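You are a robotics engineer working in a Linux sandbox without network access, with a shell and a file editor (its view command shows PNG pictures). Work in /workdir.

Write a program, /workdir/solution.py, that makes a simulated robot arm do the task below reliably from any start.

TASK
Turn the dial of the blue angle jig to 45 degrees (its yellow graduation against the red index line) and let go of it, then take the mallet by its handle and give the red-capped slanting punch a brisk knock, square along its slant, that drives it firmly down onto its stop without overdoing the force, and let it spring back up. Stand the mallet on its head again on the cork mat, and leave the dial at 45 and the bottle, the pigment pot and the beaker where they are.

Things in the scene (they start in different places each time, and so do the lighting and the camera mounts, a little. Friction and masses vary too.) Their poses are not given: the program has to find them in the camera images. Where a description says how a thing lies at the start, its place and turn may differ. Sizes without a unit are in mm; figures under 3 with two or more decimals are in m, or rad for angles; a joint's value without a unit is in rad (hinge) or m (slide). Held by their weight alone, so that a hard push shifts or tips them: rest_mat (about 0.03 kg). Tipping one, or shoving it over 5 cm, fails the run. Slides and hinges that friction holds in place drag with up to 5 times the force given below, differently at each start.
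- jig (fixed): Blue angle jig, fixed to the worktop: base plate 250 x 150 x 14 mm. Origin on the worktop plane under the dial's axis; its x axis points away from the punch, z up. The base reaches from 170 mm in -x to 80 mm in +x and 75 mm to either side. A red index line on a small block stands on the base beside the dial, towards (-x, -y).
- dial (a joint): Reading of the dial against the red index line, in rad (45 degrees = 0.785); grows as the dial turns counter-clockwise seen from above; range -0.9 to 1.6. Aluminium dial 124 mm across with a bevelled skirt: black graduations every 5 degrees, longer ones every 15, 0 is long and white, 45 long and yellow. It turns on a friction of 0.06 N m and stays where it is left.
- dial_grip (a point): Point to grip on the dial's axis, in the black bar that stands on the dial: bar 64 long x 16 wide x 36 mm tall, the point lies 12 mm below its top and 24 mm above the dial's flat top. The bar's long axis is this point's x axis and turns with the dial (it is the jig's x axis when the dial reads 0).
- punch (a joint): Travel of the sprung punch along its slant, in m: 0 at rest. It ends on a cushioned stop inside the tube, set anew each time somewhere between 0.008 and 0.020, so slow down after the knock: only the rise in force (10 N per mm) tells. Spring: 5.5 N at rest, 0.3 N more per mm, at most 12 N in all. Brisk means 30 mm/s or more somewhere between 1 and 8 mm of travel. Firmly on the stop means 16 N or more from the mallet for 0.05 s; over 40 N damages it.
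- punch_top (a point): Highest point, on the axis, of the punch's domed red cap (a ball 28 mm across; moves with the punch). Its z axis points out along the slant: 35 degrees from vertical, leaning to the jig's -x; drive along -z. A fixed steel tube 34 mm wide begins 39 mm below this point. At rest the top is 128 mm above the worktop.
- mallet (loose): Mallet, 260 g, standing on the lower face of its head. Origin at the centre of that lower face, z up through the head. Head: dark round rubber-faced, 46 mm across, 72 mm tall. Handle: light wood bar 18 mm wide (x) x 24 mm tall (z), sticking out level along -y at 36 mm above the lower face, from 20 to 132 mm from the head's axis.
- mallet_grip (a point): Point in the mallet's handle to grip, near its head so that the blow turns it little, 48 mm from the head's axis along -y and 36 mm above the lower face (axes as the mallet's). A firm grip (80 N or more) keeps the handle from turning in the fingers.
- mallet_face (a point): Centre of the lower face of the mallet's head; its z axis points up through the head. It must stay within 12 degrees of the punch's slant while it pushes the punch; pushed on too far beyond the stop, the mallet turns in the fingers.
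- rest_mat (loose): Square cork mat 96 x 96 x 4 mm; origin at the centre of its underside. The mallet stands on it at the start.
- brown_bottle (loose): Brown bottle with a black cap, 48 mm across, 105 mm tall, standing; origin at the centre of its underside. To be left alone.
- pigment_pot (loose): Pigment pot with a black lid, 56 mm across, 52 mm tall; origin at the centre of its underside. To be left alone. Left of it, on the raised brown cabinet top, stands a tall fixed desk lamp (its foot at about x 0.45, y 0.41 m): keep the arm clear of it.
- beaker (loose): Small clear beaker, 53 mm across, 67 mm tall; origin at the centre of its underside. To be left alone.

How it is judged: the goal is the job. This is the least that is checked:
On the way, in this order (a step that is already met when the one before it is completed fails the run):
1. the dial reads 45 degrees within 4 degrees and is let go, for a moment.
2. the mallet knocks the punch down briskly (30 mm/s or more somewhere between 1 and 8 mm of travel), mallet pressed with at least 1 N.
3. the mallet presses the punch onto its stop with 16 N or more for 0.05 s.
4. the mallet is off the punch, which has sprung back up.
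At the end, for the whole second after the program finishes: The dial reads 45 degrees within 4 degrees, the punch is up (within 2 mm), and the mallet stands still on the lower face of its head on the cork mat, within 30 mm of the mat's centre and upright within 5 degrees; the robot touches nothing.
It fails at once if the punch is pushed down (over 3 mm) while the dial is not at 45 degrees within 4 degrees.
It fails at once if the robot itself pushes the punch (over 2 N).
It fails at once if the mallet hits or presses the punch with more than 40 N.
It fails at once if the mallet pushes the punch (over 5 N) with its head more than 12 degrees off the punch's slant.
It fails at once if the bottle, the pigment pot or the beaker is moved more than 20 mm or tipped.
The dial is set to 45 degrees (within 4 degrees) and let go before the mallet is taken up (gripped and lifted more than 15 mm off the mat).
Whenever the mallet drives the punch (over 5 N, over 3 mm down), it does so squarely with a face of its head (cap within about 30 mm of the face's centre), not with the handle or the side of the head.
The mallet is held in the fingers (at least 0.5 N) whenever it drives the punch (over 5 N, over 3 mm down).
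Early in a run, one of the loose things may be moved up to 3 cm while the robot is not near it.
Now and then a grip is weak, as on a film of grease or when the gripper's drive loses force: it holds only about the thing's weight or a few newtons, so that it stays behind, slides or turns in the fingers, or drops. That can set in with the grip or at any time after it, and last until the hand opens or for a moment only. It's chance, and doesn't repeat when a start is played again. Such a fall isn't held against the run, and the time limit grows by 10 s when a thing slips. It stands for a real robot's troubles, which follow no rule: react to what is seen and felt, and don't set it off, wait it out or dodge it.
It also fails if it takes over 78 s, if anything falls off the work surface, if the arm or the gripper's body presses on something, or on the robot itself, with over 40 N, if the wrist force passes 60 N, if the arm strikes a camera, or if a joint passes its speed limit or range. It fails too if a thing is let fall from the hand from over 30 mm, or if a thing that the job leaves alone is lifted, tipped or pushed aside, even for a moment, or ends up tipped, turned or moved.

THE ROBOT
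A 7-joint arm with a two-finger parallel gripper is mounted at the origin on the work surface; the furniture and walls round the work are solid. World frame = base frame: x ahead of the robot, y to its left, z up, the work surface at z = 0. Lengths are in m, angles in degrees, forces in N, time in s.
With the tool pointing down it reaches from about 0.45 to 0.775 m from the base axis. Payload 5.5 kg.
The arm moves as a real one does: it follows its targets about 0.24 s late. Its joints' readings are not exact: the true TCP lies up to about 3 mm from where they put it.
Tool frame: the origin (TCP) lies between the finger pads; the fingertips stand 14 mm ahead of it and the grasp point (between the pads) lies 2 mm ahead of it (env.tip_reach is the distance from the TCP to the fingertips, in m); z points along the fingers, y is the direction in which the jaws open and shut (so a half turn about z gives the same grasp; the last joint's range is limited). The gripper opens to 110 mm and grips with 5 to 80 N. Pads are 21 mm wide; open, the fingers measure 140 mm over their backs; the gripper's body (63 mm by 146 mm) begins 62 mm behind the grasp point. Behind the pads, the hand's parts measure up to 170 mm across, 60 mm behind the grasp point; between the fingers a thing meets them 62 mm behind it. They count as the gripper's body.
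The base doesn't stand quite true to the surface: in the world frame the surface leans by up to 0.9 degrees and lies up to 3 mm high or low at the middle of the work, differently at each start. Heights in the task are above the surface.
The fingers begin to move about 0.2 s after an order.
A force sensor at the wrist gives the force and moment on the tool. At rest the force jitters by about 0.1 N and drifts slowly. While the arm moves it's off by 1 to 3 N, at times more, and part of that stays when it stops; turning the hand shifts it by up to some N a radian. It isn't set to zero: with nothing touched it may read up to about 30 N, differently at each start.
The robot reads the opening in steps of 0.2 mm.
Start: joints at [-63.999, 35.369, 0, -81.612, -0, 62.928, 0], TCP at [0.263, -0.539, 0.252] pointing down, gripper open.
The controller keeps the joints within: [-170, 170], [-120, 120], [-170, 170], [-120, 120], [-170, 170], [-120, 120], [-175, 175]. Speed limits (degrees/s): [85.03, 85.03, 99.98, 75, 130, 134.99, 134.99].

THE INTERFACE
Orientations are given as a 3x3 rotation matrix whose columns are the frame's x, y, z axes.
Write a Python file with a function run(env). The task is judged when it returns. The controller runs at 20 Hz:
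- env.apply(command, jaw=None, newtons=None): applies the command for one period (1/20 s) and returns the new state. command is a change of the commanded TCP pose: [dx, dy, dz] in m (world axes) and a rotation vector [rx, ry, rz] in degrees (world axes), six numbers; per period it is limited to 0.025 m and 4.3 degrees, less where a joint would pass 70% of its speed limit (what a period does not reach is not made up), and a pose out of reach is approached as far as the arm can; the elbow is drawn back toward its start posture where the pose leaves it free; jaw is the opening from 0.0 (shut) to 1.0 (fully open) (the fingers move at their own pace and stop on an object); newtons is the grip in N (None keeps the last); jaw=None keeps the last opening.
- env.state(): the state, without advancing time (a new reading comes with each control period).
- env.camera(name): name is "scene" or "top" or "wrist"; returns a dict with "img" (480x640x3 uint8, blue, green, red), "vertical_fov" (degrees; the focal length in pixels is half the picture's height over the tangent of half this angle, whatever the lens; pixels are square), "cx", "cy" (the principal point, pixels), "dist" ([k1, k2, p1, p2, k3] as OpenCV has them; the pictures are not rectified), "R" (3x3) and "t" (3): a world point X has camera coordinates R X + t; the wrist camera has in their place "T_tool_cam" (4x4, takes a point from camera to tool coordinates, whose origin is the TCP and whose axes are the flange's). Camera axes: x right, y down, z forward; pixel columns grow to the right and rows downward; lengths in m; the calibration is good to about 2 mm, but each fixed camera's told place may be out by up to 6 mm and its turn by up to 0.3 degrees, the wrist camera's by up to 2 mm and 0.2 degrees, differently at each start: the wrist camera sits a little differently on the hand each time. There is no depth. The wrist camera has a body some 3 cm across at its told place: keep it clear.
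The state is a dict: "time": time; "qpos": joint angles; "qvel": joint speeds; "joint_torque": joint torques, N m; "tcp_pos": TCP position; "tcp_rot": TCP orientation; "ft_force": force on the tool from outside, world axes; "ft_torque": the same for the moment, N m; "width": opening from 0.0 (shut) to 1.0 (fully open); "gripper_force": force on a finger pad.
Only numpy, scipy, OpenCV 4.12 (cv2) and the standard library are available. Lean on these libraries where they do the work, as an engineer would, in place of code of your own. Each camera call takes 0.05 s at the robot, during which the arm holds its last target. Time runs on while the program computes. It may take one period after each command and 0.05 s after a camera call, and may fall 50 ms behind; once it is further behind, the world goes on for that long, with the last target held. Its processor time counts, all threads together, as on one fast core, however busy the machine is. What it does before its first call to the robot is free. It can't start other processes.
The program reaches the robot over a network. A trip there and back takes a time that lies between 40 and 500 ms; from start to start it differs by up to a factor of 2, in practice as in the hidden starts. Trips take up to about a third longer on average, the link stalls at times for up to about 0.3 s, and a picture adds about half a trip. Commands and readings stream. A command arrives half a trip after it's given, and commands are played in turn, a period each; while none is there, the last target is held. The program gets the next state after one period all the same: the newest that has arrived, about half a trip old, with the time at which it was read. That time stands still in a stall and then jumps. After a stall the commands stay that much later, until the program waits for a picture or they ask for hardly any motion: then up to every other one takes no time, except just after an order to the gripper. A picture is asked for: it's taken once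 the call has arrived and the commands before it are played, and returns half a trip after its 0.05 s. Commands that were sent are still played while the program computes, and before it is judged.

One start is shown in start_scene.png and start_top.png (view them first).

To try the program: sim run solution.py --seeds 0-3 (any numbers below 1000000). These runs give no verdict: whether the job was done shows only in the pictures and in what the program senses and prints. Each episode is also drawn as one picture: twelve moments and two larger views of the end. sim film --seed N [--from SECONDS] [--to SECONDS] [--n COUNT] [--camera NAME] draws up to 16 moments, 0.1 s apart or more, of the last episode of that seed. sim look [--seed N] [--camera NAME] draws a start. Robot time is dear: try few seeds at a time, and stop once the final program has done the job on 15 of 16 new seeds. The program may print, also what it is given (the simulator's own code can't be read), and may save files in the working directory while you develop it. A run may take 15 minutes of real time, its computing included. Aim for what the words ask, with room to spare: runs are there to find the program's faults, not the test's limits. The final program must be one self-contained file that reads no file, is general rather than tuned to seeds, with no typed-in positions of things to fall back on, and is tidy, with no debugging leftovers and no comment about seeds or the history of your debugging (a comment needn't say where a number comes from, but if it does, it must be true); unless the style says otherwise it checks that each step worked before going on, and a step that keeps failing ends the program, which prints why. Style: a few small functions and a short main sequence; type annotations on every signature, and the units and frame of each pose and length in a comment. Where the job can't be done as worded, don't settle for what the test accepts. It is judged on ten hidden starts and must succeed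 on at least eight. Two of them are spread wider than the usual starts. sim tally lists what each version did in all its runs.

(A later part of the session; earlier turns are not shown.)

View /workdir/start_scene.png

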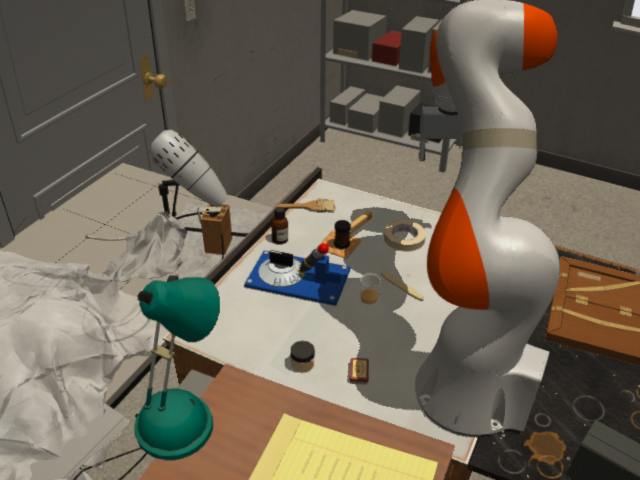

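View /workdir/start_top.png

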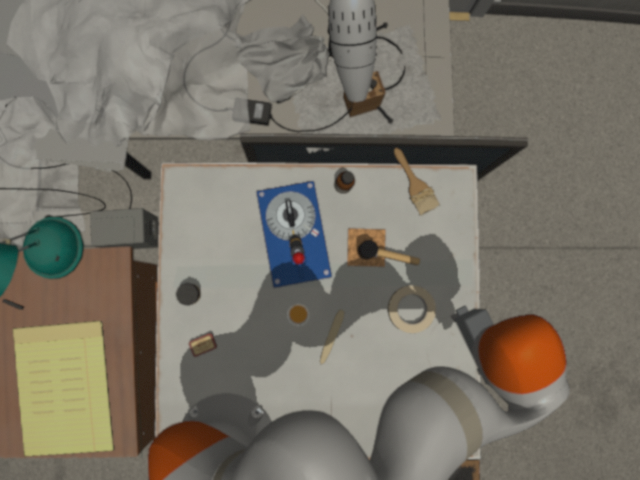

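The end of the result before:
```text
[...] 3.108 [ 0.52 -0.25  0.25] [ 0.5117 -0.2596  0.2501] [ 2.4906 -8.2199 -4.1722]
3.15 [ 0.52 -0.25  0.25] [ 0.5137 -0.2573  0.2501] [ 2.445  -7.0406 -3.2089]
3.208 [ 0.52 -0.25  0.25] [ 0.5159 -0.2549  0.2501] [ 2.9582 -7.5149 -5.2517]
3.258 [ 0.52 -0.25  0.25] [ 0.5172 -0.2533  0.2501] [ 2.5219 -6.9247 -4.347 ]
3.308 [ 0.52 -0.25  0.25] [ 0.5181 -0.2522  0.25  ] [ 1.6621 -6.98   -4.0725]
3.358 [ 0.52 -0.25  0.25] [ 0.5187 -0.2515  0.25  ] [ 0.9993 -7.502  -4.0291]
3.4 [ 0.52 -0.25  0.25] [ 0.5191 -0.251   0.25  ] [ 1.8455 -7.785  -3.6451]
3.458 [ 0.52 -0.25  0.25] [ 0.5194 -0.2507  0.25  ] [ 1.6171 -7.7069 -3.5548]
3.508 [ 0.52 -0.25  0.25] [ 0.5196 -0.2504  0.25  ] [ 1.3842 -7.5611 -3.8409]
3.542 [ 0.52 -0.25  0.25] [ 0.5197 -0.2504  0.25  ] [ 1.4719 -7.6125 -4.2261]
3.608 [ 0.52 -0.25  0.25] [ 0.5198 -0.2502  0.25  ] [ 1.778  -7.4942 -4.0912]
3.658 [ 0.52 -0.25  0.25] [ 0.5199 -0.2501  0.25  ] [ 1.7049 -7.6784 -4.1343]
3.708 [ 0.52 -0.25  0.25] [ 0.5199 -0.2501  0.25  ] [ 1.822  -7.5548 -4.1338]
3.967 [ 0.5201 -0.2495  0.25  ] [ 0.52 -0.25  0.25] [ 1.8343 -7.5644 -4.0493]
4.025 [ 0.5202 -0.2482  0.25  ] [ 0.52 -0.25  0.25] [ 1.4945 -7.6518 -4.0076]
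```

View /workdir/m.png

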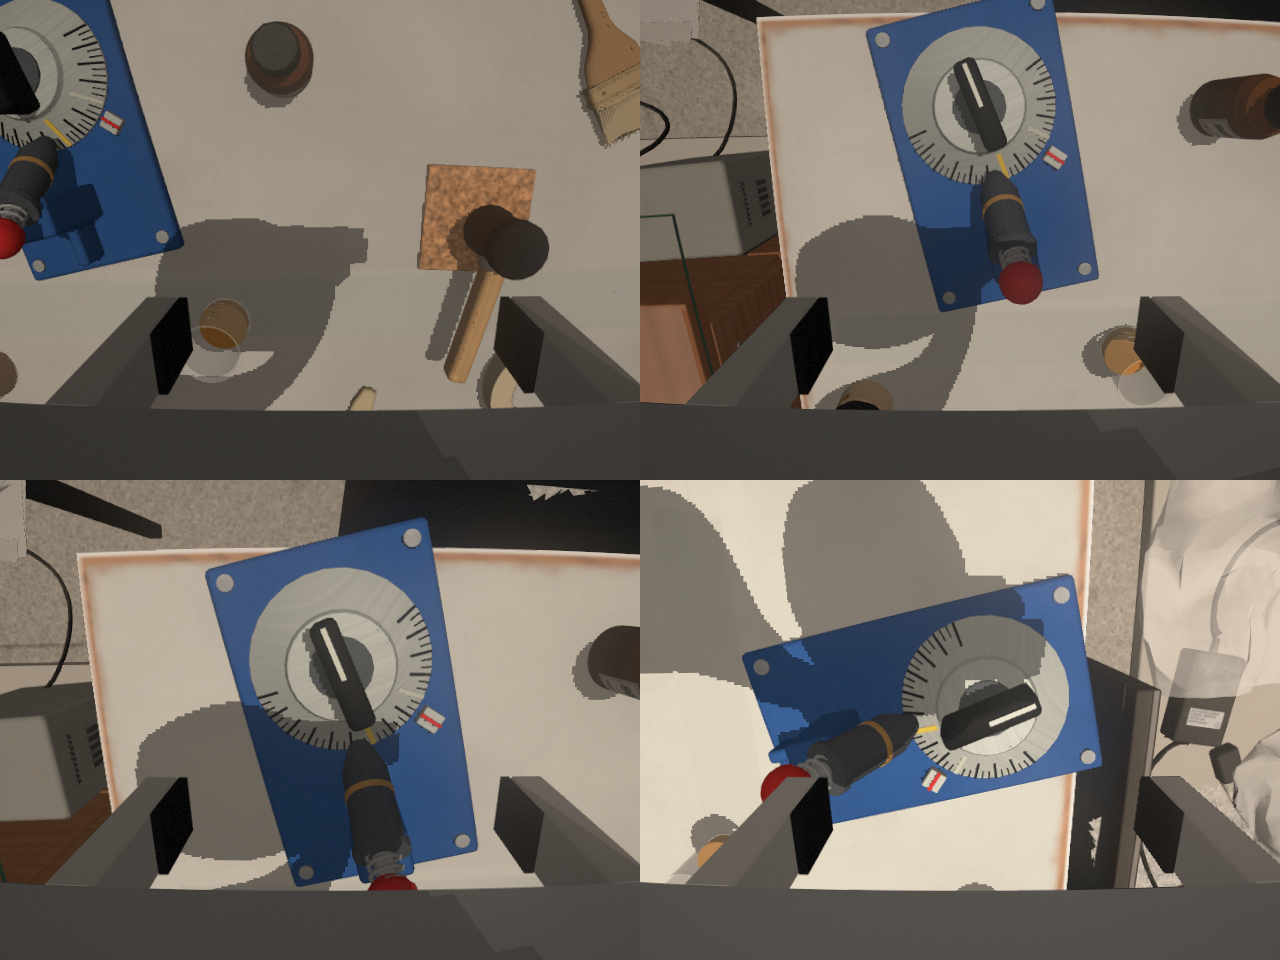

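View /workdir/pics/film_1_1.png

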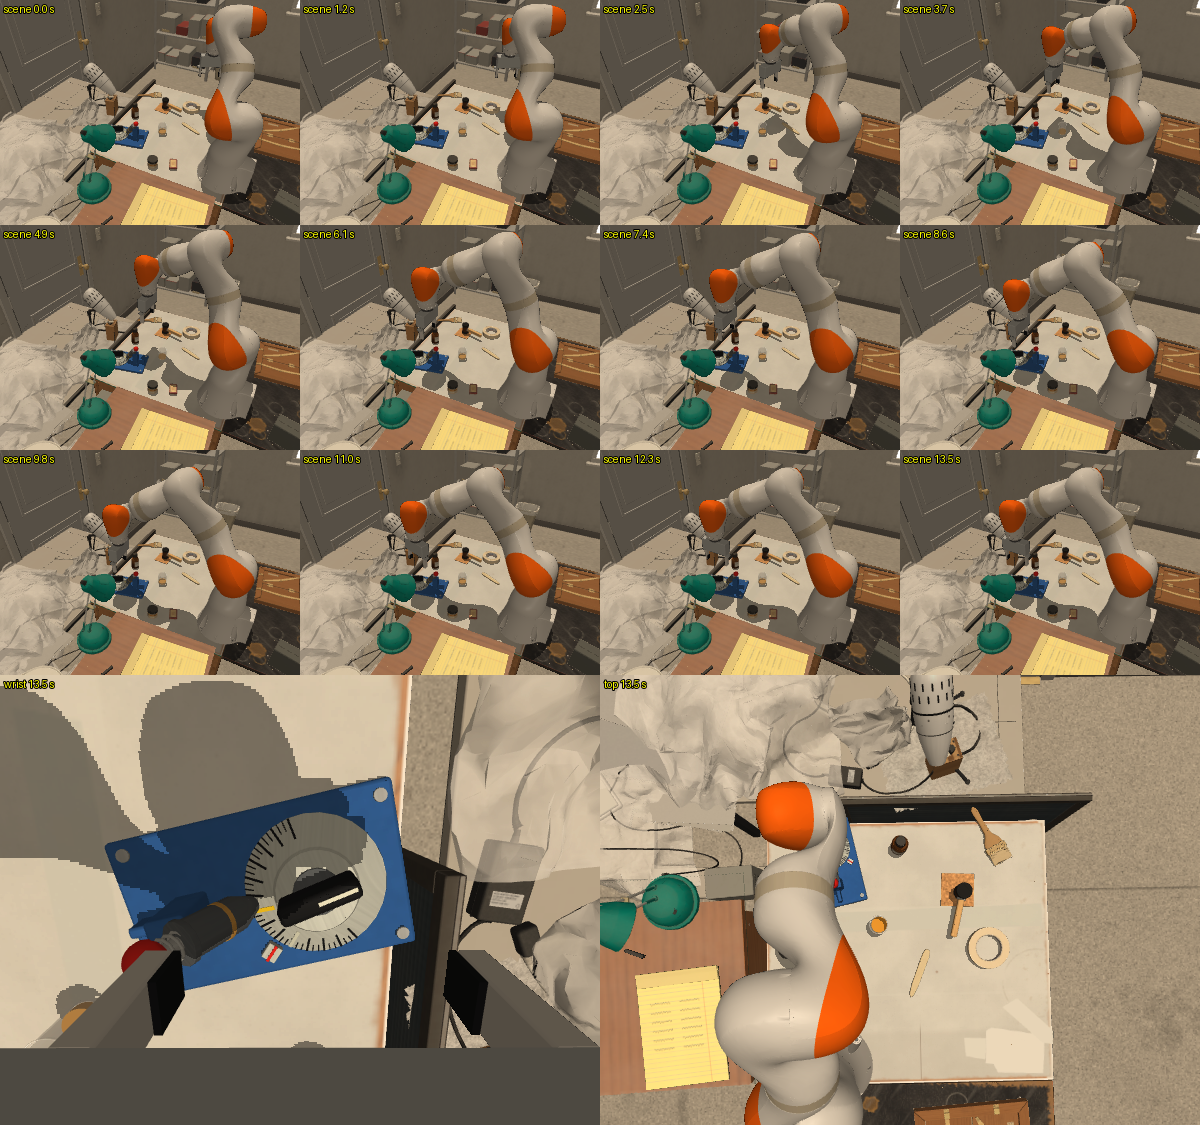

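```bash
cd /workdir; cat > tri.py <<'E'
import cv2,numpy as np,pickle,glob
np.set_printoptions(precision=4,suppress=True,linewidth=150)
o=pickle.load(open(glob.glob('d/probe*')[0],'rb'))
def ray(i,uv):
    c,s=o['pics'][i]; f=240/np.tan(np.radians(c['vertical_fov']/2)); K=np.array([[f,0,c['cx']],[0,f,c['cy']],[0,0,1]])
    n=cv2.undistortPoints(np.array([[uv]],float),K,c['dist']).ravel(); T=c['T_tool_cam']
    d=s['tcp_rot']@T[:3,:3]@np.r_[n,1]; return s['tcp_pos']+s['tcp_rot']@T[:3,3],d/np.linalg.norm(d)
def tri(obs):
    A=0;b=0
    for i,uv in obs.items():
        p,d=ray(i,uv);M=np.eye(3)-np.outer(d,d);A=A+M;b=b+M@p
    return np.linalg.solve(A,b)
F=dict(s1={1:(242,39.5),2:(224.5,102.5),3:(421.5,115)},s2={1:(398,2.5),2:(412,57.5),3:(448,277)},s3={0:(162,236.5),1:(444.5,269),2:(462,361)},s4={0:(38.5,266),1:(309,298),2:(306,392.5),3:(121,187)},
cap={0:(4,238),1:(381,283),3:(147,311)},idx={0:(111.5,123),1:(415.5,157.5),2:(431,240),3:(294,301)},st0={1:(323,64),2:(321.5,149),3:(395,225)},st1={1:(339,106),2:(343,200),3:(350,243)},yel={0:(57,132),1:(362,165),3:(287,250)})
P={k:tri(v) for k,v in F.items()}
x=P['s1']+P['s2']-P['s3']-P['s4'];x[2]=0;x/=np.linalg.norm(x);y=np.cross([0,0,1],x)
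c=(P['s1']+P['s2']+P['s3']+P['s4'])/4+.045*x;c[2]=0
print(c,x)
for k,v in P.items():print(k,v,np.array([x,y,[0,0,1]])@(v-c))
cv2.imwrite('m.png',cv2.resize(o['pics'][2][0]['img'][30:420,180:500],None,fx=3,fy=3,interpolation=cv2.INTER_CUBIC))
E
python3 tri.py
```

View /workdir/m.png

```text
[ 0.6284 -0.0014  0.    ] [0.9743 0.2251 0.    ]
s1 [0.6794 0.0736 0.0169] [0.0666 0.0617 0.0169]
s2 [ 0.7068 -0.0466  0.0166] [ 0.0662 -0.0617  0.0166]
s3 [ 0.49   -0.0969  0.0154] [-0.1563 -0.0619  0.0154]
s4 [0.462  0.0237 0.0165] [-0.1564  0.0619  0.0165]
cap [ 0.5165 -0.0281  0.1154] [-0.115  -0.0008  0.1154]
idx [ 0.5879 -0.0652  0.019 ] [-0.0538 -0.053   0.019 ]
st0 [0.654  0.0103 0.0778] [0.0275 0.0056 0.0778]
st1 [ 0.6273 -0.0007  0.0788] [-0.0009  0.001   0.0788]
yel [ 0.5827 -0.0215  0.0269] [-0.049  -0.0093  0.0269]
```

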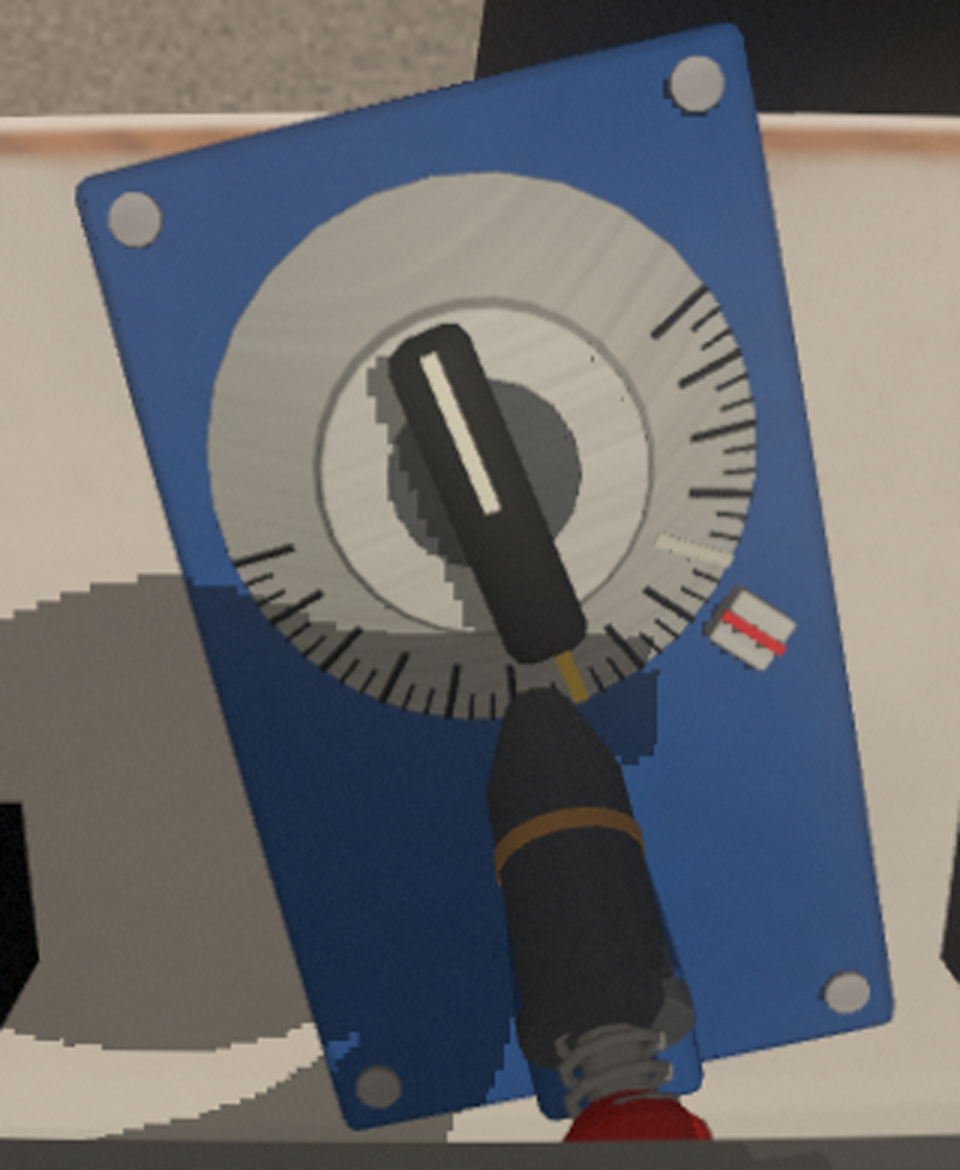

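```bash
cd /workdir; mkdir -p tops; time (for s in $(seq 100 159); do f=$(sim look --seed $s --camera top | awk '{print $2}'); mv $f tops/$s.png; done); cat > fk.py <<'E'
import numpy as np,pickle,glob
from scipy.spatial.transform import Rotation as Rot
from scipy.optimize import least_squares
o=pickle.load(open(glob.glob('d/probe*')[0],'rb'))
def fk(q,L,sg):
    R=np.eye(3);p=np.zeros(3)
    for a,ax,l,s in zip(q,'zyzyzyz',[L[0],0,L[1],0,L[2],0,L[3]],sg):
        R=R@Rot.from_euler(ax,a*s,degrees=True).as_matrix();p=p+R[:,2]*l
    return p,R
S=[s for _,s in o['log'][::5]]
sg=[1,1,1,-1,1,1,1]
r=least_squares(lambda L:np.concatenate([fk(s['qpos'],L,sg)[0]-s['tcp_pos'] for s in S]),[.36,.42,.4,.27]);print(r.x,abs(r.fun).max())
print(np.round(fk(S[-1]['qpos'],r.x,sg)[1].T@S[-1]['tcp_rot'],3))
E
python3 fk.py; python3 -c "
import cv2,numpy as np,glob
c=[cv2.imread(f)[130:370,140:500] for f in sorted(glob.glob('tops/*'))]
for k in (0,1): cv2.imwrite(f'm{k}.png',np.vstack([np.hstack(c[i:i+5]) for i in range(30*k,30*k+30,5)]))"
```

View /workdir/m0.png

View /workdir/m1.png

```text
[0.36   0.42   0.4    0.2695] 3.125019232101678e-13
[[ 1.  0. -0.]
 [-0.  1.  0.]
 [ 0. -0.  1.]]

real	4m47.291s
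user	0m2.525s
sys	0m0.812s
```

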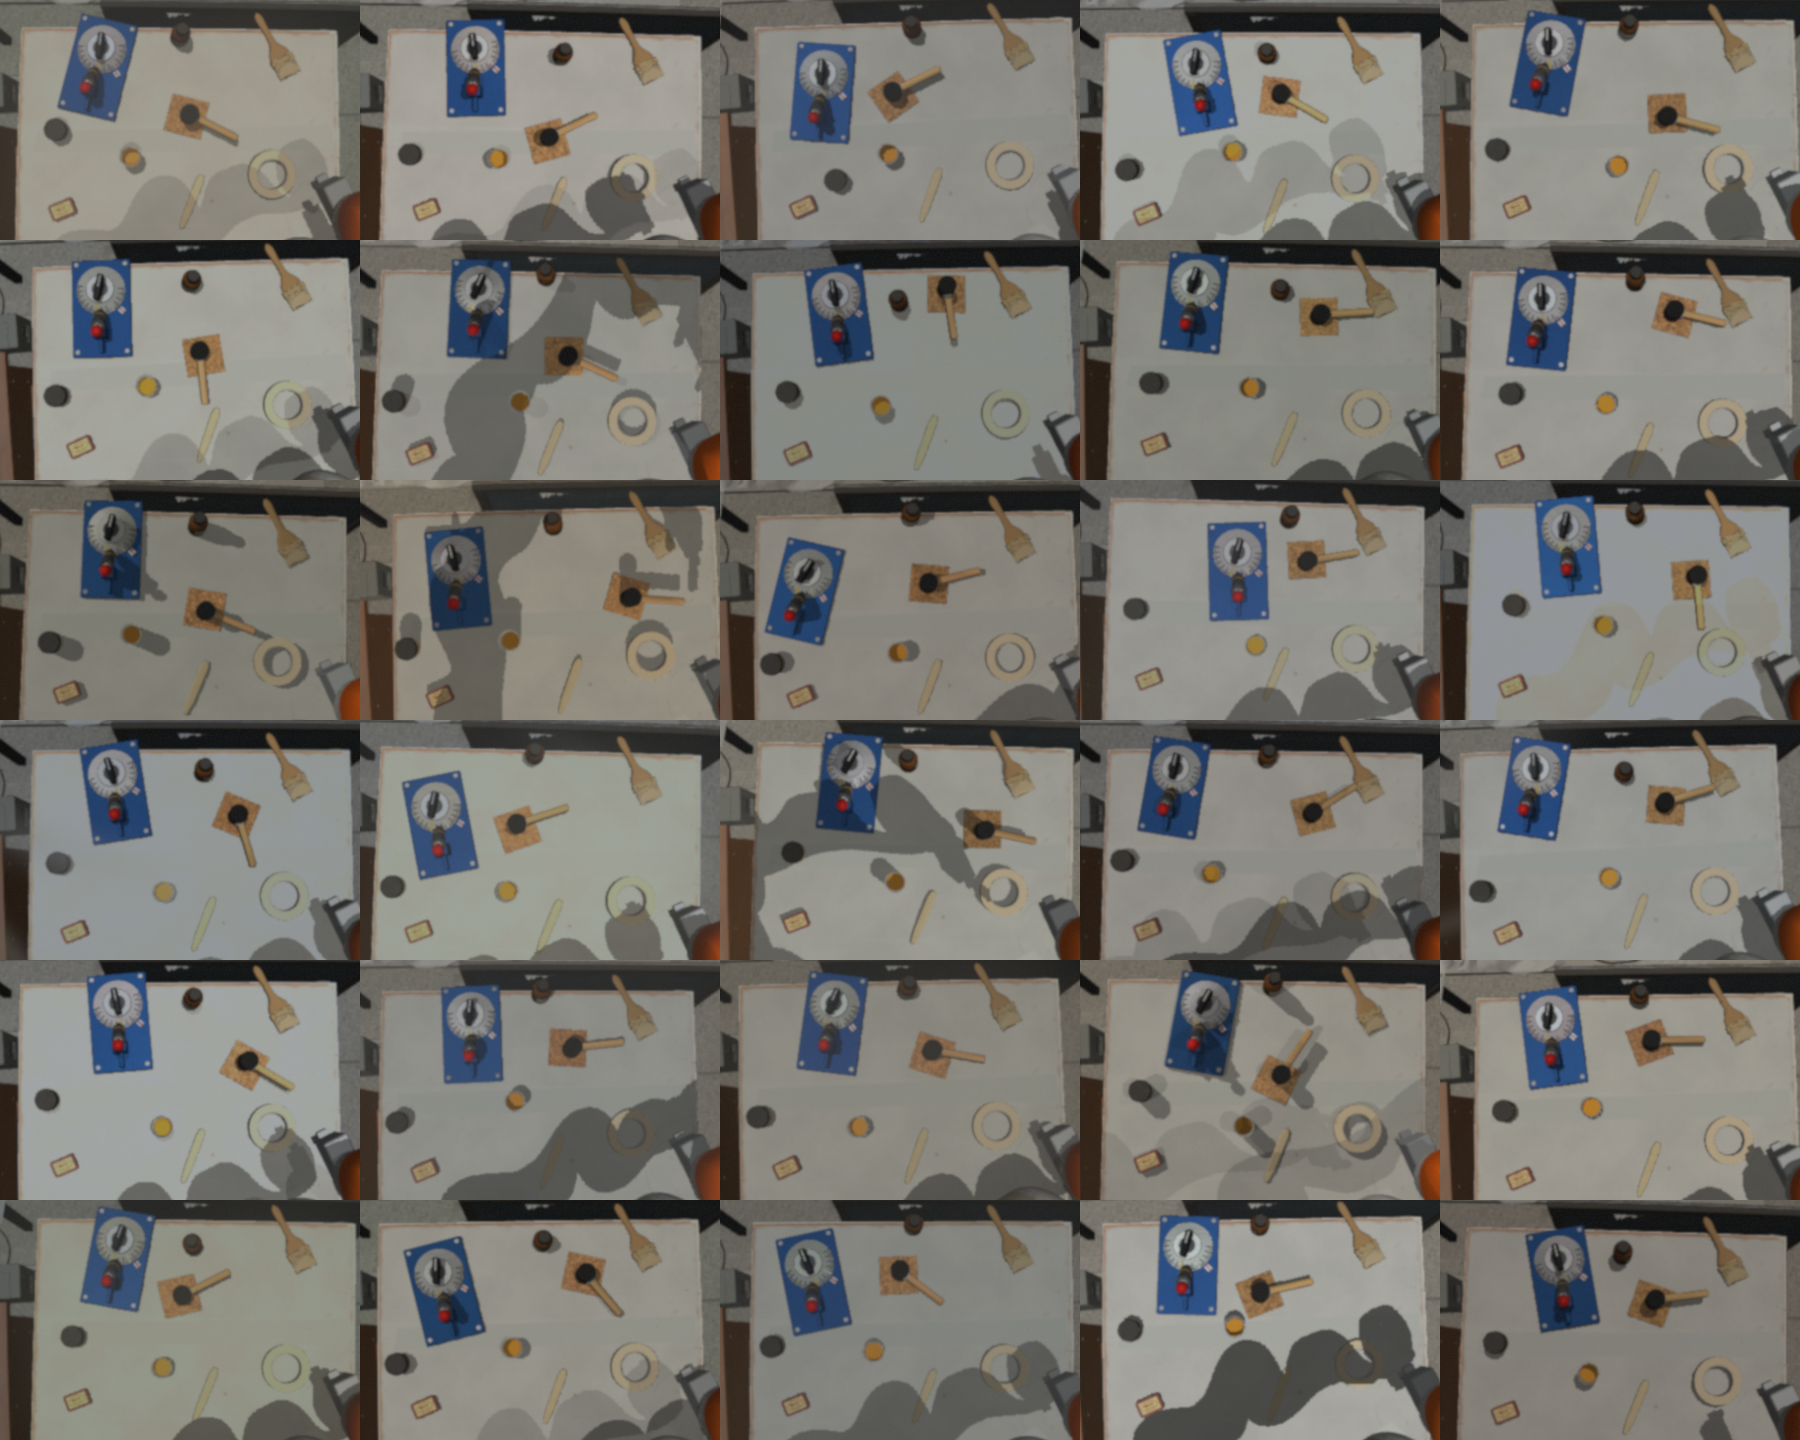

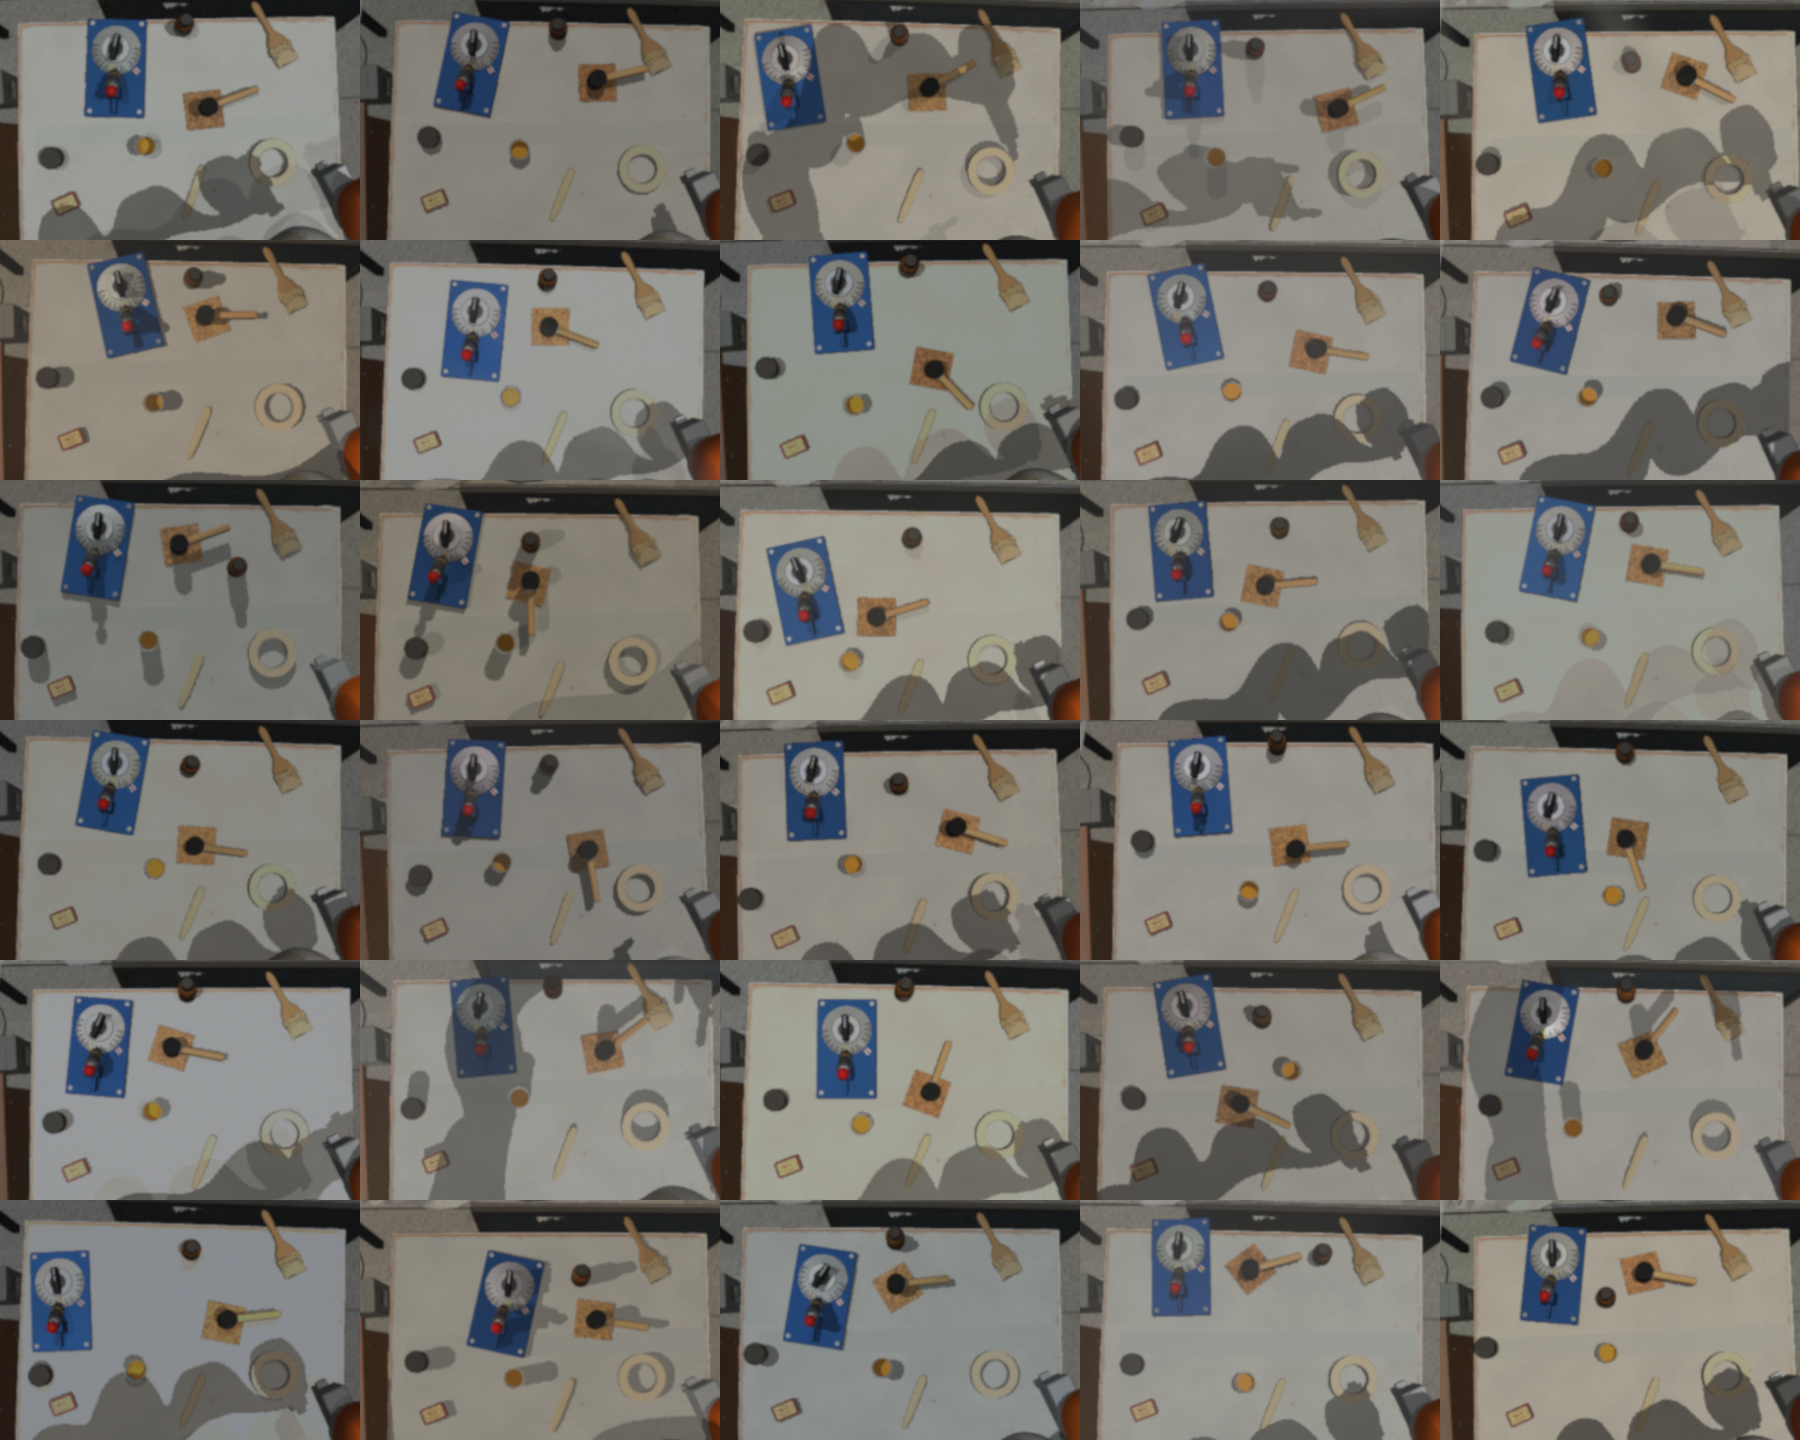

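```bash
cd /workdir; cat > vis.py <<'E'
from __future__ import annotations
import cv2, numpy as np
from scipy.spatial.transform import Rotation as Rot
cv2.setNumThreads(1)
def pose(p=(0,0,0), yaw=0., pitch=0., roll=0.):
    T=np.eye(4); T[:3,:3]=Rot.from_euler('ZYX',[yaw,pitch,roll],degrees=True).as_matrix(); T[:3,3]=p; return T
class View:
    def __init__(s, shot, tool=None):
        f=240/np.tan(np.radians(shot['vertical_fov']/2))
        s.K=np.array([[f,0,shot['cx']],[0,f,shot['cy']],[0,0,1]]); s.dist=np.asarray(shot['dist'],float)
        s.E=np.linalg.inv(tool@shot['T_tool_cam'])[:3] if 'T_tool_cam' in shot else np.c_[shot['R'],shot['t']]
        b,g,r=cv2.split(np.log(shot['img'].astype(np.float32)+12))
        s.maps=dict(dark=-r,warm=r-b,blue=b-r,cork=r-g,brown=2*(r-g)-g*.5)
        s.img=shot['img']
    def plan(s,name,centre,half,step):
        n=int(half/step); G=np.array([[step,0,centre[0]-n*step],[0,step,centre[1]-n*step],[0,0,centre[2]],[0,0,1]])
        mx,my=cv2.initUndistortRectifyMap(s.K,s.dist,np.linalg.inv(s.E@G),np.eye(3),(2*n+1,2*n+1),cv2.CV_32FC1)
        return cv2.remap(s.maps[name],mx,my,cv2.INTER_LINEAR,borderMode=cv2.BORDER_REPLICATE)
def box(x,y,a,b): return np.maximum(abs(x)-a,abs(y)-b)
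def search(v,name,shape,size,centre,reach,yaws,step=.003,band=.012,avoid=()):
    pl=v.plan(name,centre,reach+size+step,step); pl=np.clip(pl-np.median(pl),-1,1)
    n=int(size/step); y,x=np.mgrid[-n:n+1,-n:n+1]*step; best=(-9,None)
    m=(pl.shape[0]-2*n)//2; Y,X=np.mgrid[-m:m+1,-m:m+1]*step; X=X+centre[0];Y=Y+centre[1]
    ban=np.zeros(X.shape,bool)
    for p,r in avoid: ban|=np.hypot(X-p[0],Y-p[1])<r
    for a in yaws:
        c,s=np.cos(np.radians(a)),np.sin(np.radians(a)); d=shape(c*x+s*y,c*y-s*x)
        i=(d<0); o=(d>=0)&(d<band)
        k=(i/i.sum()-o/o.sum()).astype(np.float32)
        mean=lambda im,w:cv2.matchTemplate(im,(w/w.sum()).astype(np.float32),cv2.TM_CCORR)
        mi,mo=mean(pl,i),mean(pl,o); var=mean(pl*pl,i/i.sum()+o/o.sum())-(mi*mi+mo*mo)/2
        sc=(mi-mo)/np.sqrt(np.maximum(var,0)+.01); sc[ban]=-9
        j=np.unravel_index(sc.argmax(),sc.shape)
        if sc[j]>best[0]: best=(sc[j],pose((X[j],Y[j],centre[2]),a))
    return best
def survey(v):
    W=(.55,-.15)
    sj,J=search(v,'blue',lambda x,y:np.maximum(box(x+.045,y,.125,.075),.062-np.hypot(x,y)),.2,(*W,.014),.33,range(-180,180,6),.006)
    sm,M=search(v,'cork',lambda x,y:box(x,y,.048,.048),.085,(*W,.004),.33,range(0,90,10),.004)
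    sh,H=search(v,'dark',lambda x,y:np.hypot(x,y)-.023,.04,(*M[:2,3],.04),.05,[0],.002)
    sa,A=search(v,'warm',lambda x,y:box(x-.095,y,.037,.009),.15,(*H[:2,3],.045),.004,range(-180,180,4),.003,.01)
    sb,B=search(v,'brown',lambda x,y:np.hypot(x,y)-.025,.04,(*W,.05),.3,[0],.003,avoid=[(H[:2,3],.07),(J[:2,3],.08),((J@[-.1,0,0,1])[:2],.08)])
    return (sj,sm,sh,sa,sb),J,M,H,A,B
if __name__=='__main__':
    import pickle,glob,time
    np.set_printoptions(precision=3,suppress=True,linewidth=150)
    shot=pickle.load(open(glob.glob('d/probe*')[0],'rb'))['top']; out=[];res=[]
    for f in sorted(glob.glob('tops/*')):
        shot['img']=cv2.imread(f); v=View(shot); t=time.time(); sc,J,M,H,A,B=survey(v); t=time.time()-t
        print(f,np.array(sc),round(t,2)); res.append((J,M,H,A,B)); im=shot['img'].copy()
        def dr(T,pts,c): 
            X=(v.E@T@np.c_[pts,np.ones(len(pts))].T).T; u=cv2.projectPoints(X,np.zeros(3),np.zeros(3),v.K,v.dist)[0]; cv2.polylines(im,[u.round().astype(np.int32)],True,c,1)
        sq=lambda a,b,c,d:[(a,c,0),(b,c,0),(b,d,0),(a,d,0)]
        dr(J,sq(-.17,.08,-.075,.075),(0,255,0));dr(M,sq(-.048,.048,-.048,.048),(0,255,0));dr(A,sq(0,.132,-.009,.009),(255,0,0));dr(B,sq(-.03,.03,-.03,.03),(0,0,255))
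        out.append(im[130:370,140:500])
    pickle.dump(res,open('d/res.pk','wb'))
    cv2.imwrite('m.png',cv2.resize(np.vstack([np.hstack(out[i:i+6]) for i in range(0,60,6)]),None,fx=.8,fy=.8,interpolation=cv2.INTER_AREA))
E
python3 vis.py
```

View /workdir/m.png

```text
tops/100.png [1.715 1.152 3.303 2.066 2.484] 1.28
tops/101.png [1.962 1.318 3.755 2.141 2.817] 1.27
tops/102.png [1.791 1.121 2.847 2.175 2.449] 1.28
tops/103.png [1.799 1.459 4.35  1.976 2.86 ] 1.3
tops/104.png [2.051 1.227 3.29  2.085 3.182] 1.29
tops/105.png [1.94  1.341 4.703 1.709 2.897] 1.31
tops/106.png [1.9   1.276 4.493 2.408 2.586] 1.31
tops/107.png [1.928 1.168 3.077 1.52  2.768] 1.32
tops/108.png [2.005 1.148 3.083 2.135 2.896] 1.48
tops/109.png [2.084 1.273 3.076 2.073 3.202] 1.6
tops/110.png [1.9   1.425 3.945 2.287 2.454] 1.3
tops/111.png [2.068 1.303 3.125 2.132 2.417] 1.3
tops/112.png [1.914 1.291 3.745 2.021 2.66 ] 1.49
tops/113.png [1.838 1.299 4.078 2.106 2.551] 1.31
tops/114.png [1.95  1.364 3.528 2.065 2.521] 1.31
tops/115.png [1.961 1.519 3.674 2.094 3.19 ] 1.31
tops/116.png [1.85  1.419 4.243 2.08  3.   ] 1.32
tops/117.png [1.852 1.271 2.875 2.165 2.661] 1.34
tops/118.png [1.808 1.231 3.629 1.451 2.786] 1.31
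tops/119.png [1.895 1.234 3.353 1.564 2.988] 1.32
tops/120.png [2.055 1.43  3.024 2.208 2.88 ] 1.32
tops/121.png [1.808 1.342 3.267 2.18  2.494] 1.3
tops/122.png [1.935 1.269 3.634 1.842 2.773] 1.44
tops/123.png [1.877 1.318 4.039 2.26  2.388] 1.32
tops/124.png [2.057 1.319 3.18  2.127 3.26 ] 1.34
tops/125.png [1.792 1.37  3.871 2.174 2.969] 1.32
tops/126.png [2.028 1.304 3.157 1.968 2.987] 1.32
tops/127.png [1.954 1.314 4.169 1.74  2.993] 1.36
tops/128.png [2.084 1.335 2.871 2.52  2.647] 1.33
tops/129.png [1.888 1.222 2.772 2.181 2.778] 1.35
tops/130.png [1.889 1.353 3.243 2.259 2.62 ] 1.31
tops/131.png [1.945 1.403 2.593 1.806 2.457] 1.31
tops/132.png [2.13  1.184 3.769 2.132 2.507] 1.31
tops/133.png [1.85  1.37  3.235 2.22  2.414] 1.31
tops/134.png [2.025 1.105 2.836 2.335 2.505] 1.31
tops/135.png [1.787 1.124 3.71  1.978 2.364] 1.32
tops/136.png [1.784 1.362 4.276 1.852 2.659] 1.32
tops/137.png [2.084 1.694 3.756 1.998 2.317] 1.32
tops/138.png [1.894 1.258 3.31  2.126 2.93 ] 1.33
tops/139.png [1.779 1.188 2.757 2.034 2.696] 1.33
tops/140.png [1.999 1.381 3.378 1.847 2.868] 1.31
tops/141.png [2.127 1.157 3.787 2.178 2.662] 1.43
tops/142.png [2.045 1.317 4.158 1.945 2.95 ] 1.55
tops/143.png [1.761 1.293 3.723 2.204 2.783] 1.44
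tops/144.png [1.923 1.39  3.639 2.005 2.573] 1.32
tops/145.png [1.974 1.327 4.37  1.882 2.942] 1.43
tops/146.png [1.697 1.123 2.813 2.029 2.271] 1.64
tops/147.png [1.978 1.308 2.865 1.929 2.943] 1.6
tops/148.png [1.838 1.353 3.474 2.239 2.681] 1.61
tops/149.png [1.904 1.365 4.514 2.055 3.223] 1.62
tops/150.png [2.008 1.367 4.134 2.249 2.396] 1.63
tops/151.png [1.629 1.216 3.046 1.549 2.304] 1.58
tops/152.png [2.081 1.563 4.756 2.301 3.022] 1.62
tops/153.png [1.76  1.203 3.074 2.171 2.643] 1.74
tops/154.png [2.034 1.15  3.672 2.024 2.522] 1.67
tops/155.png [2.058 1.303 4.159 1.939 2.993] 1.65
tops/156.png [1.886 1.238 4.011 2.386 2.83 ] 1.61
tops/157.png [2.041 1.359 3.523 1.964 2.566] 1.58
tops/158.png [1.946 1.206 3.17  1.845 2.812] 1.49
tops/159.png [1.917 1.302 3.38  2.195 2.865] 1.31
```

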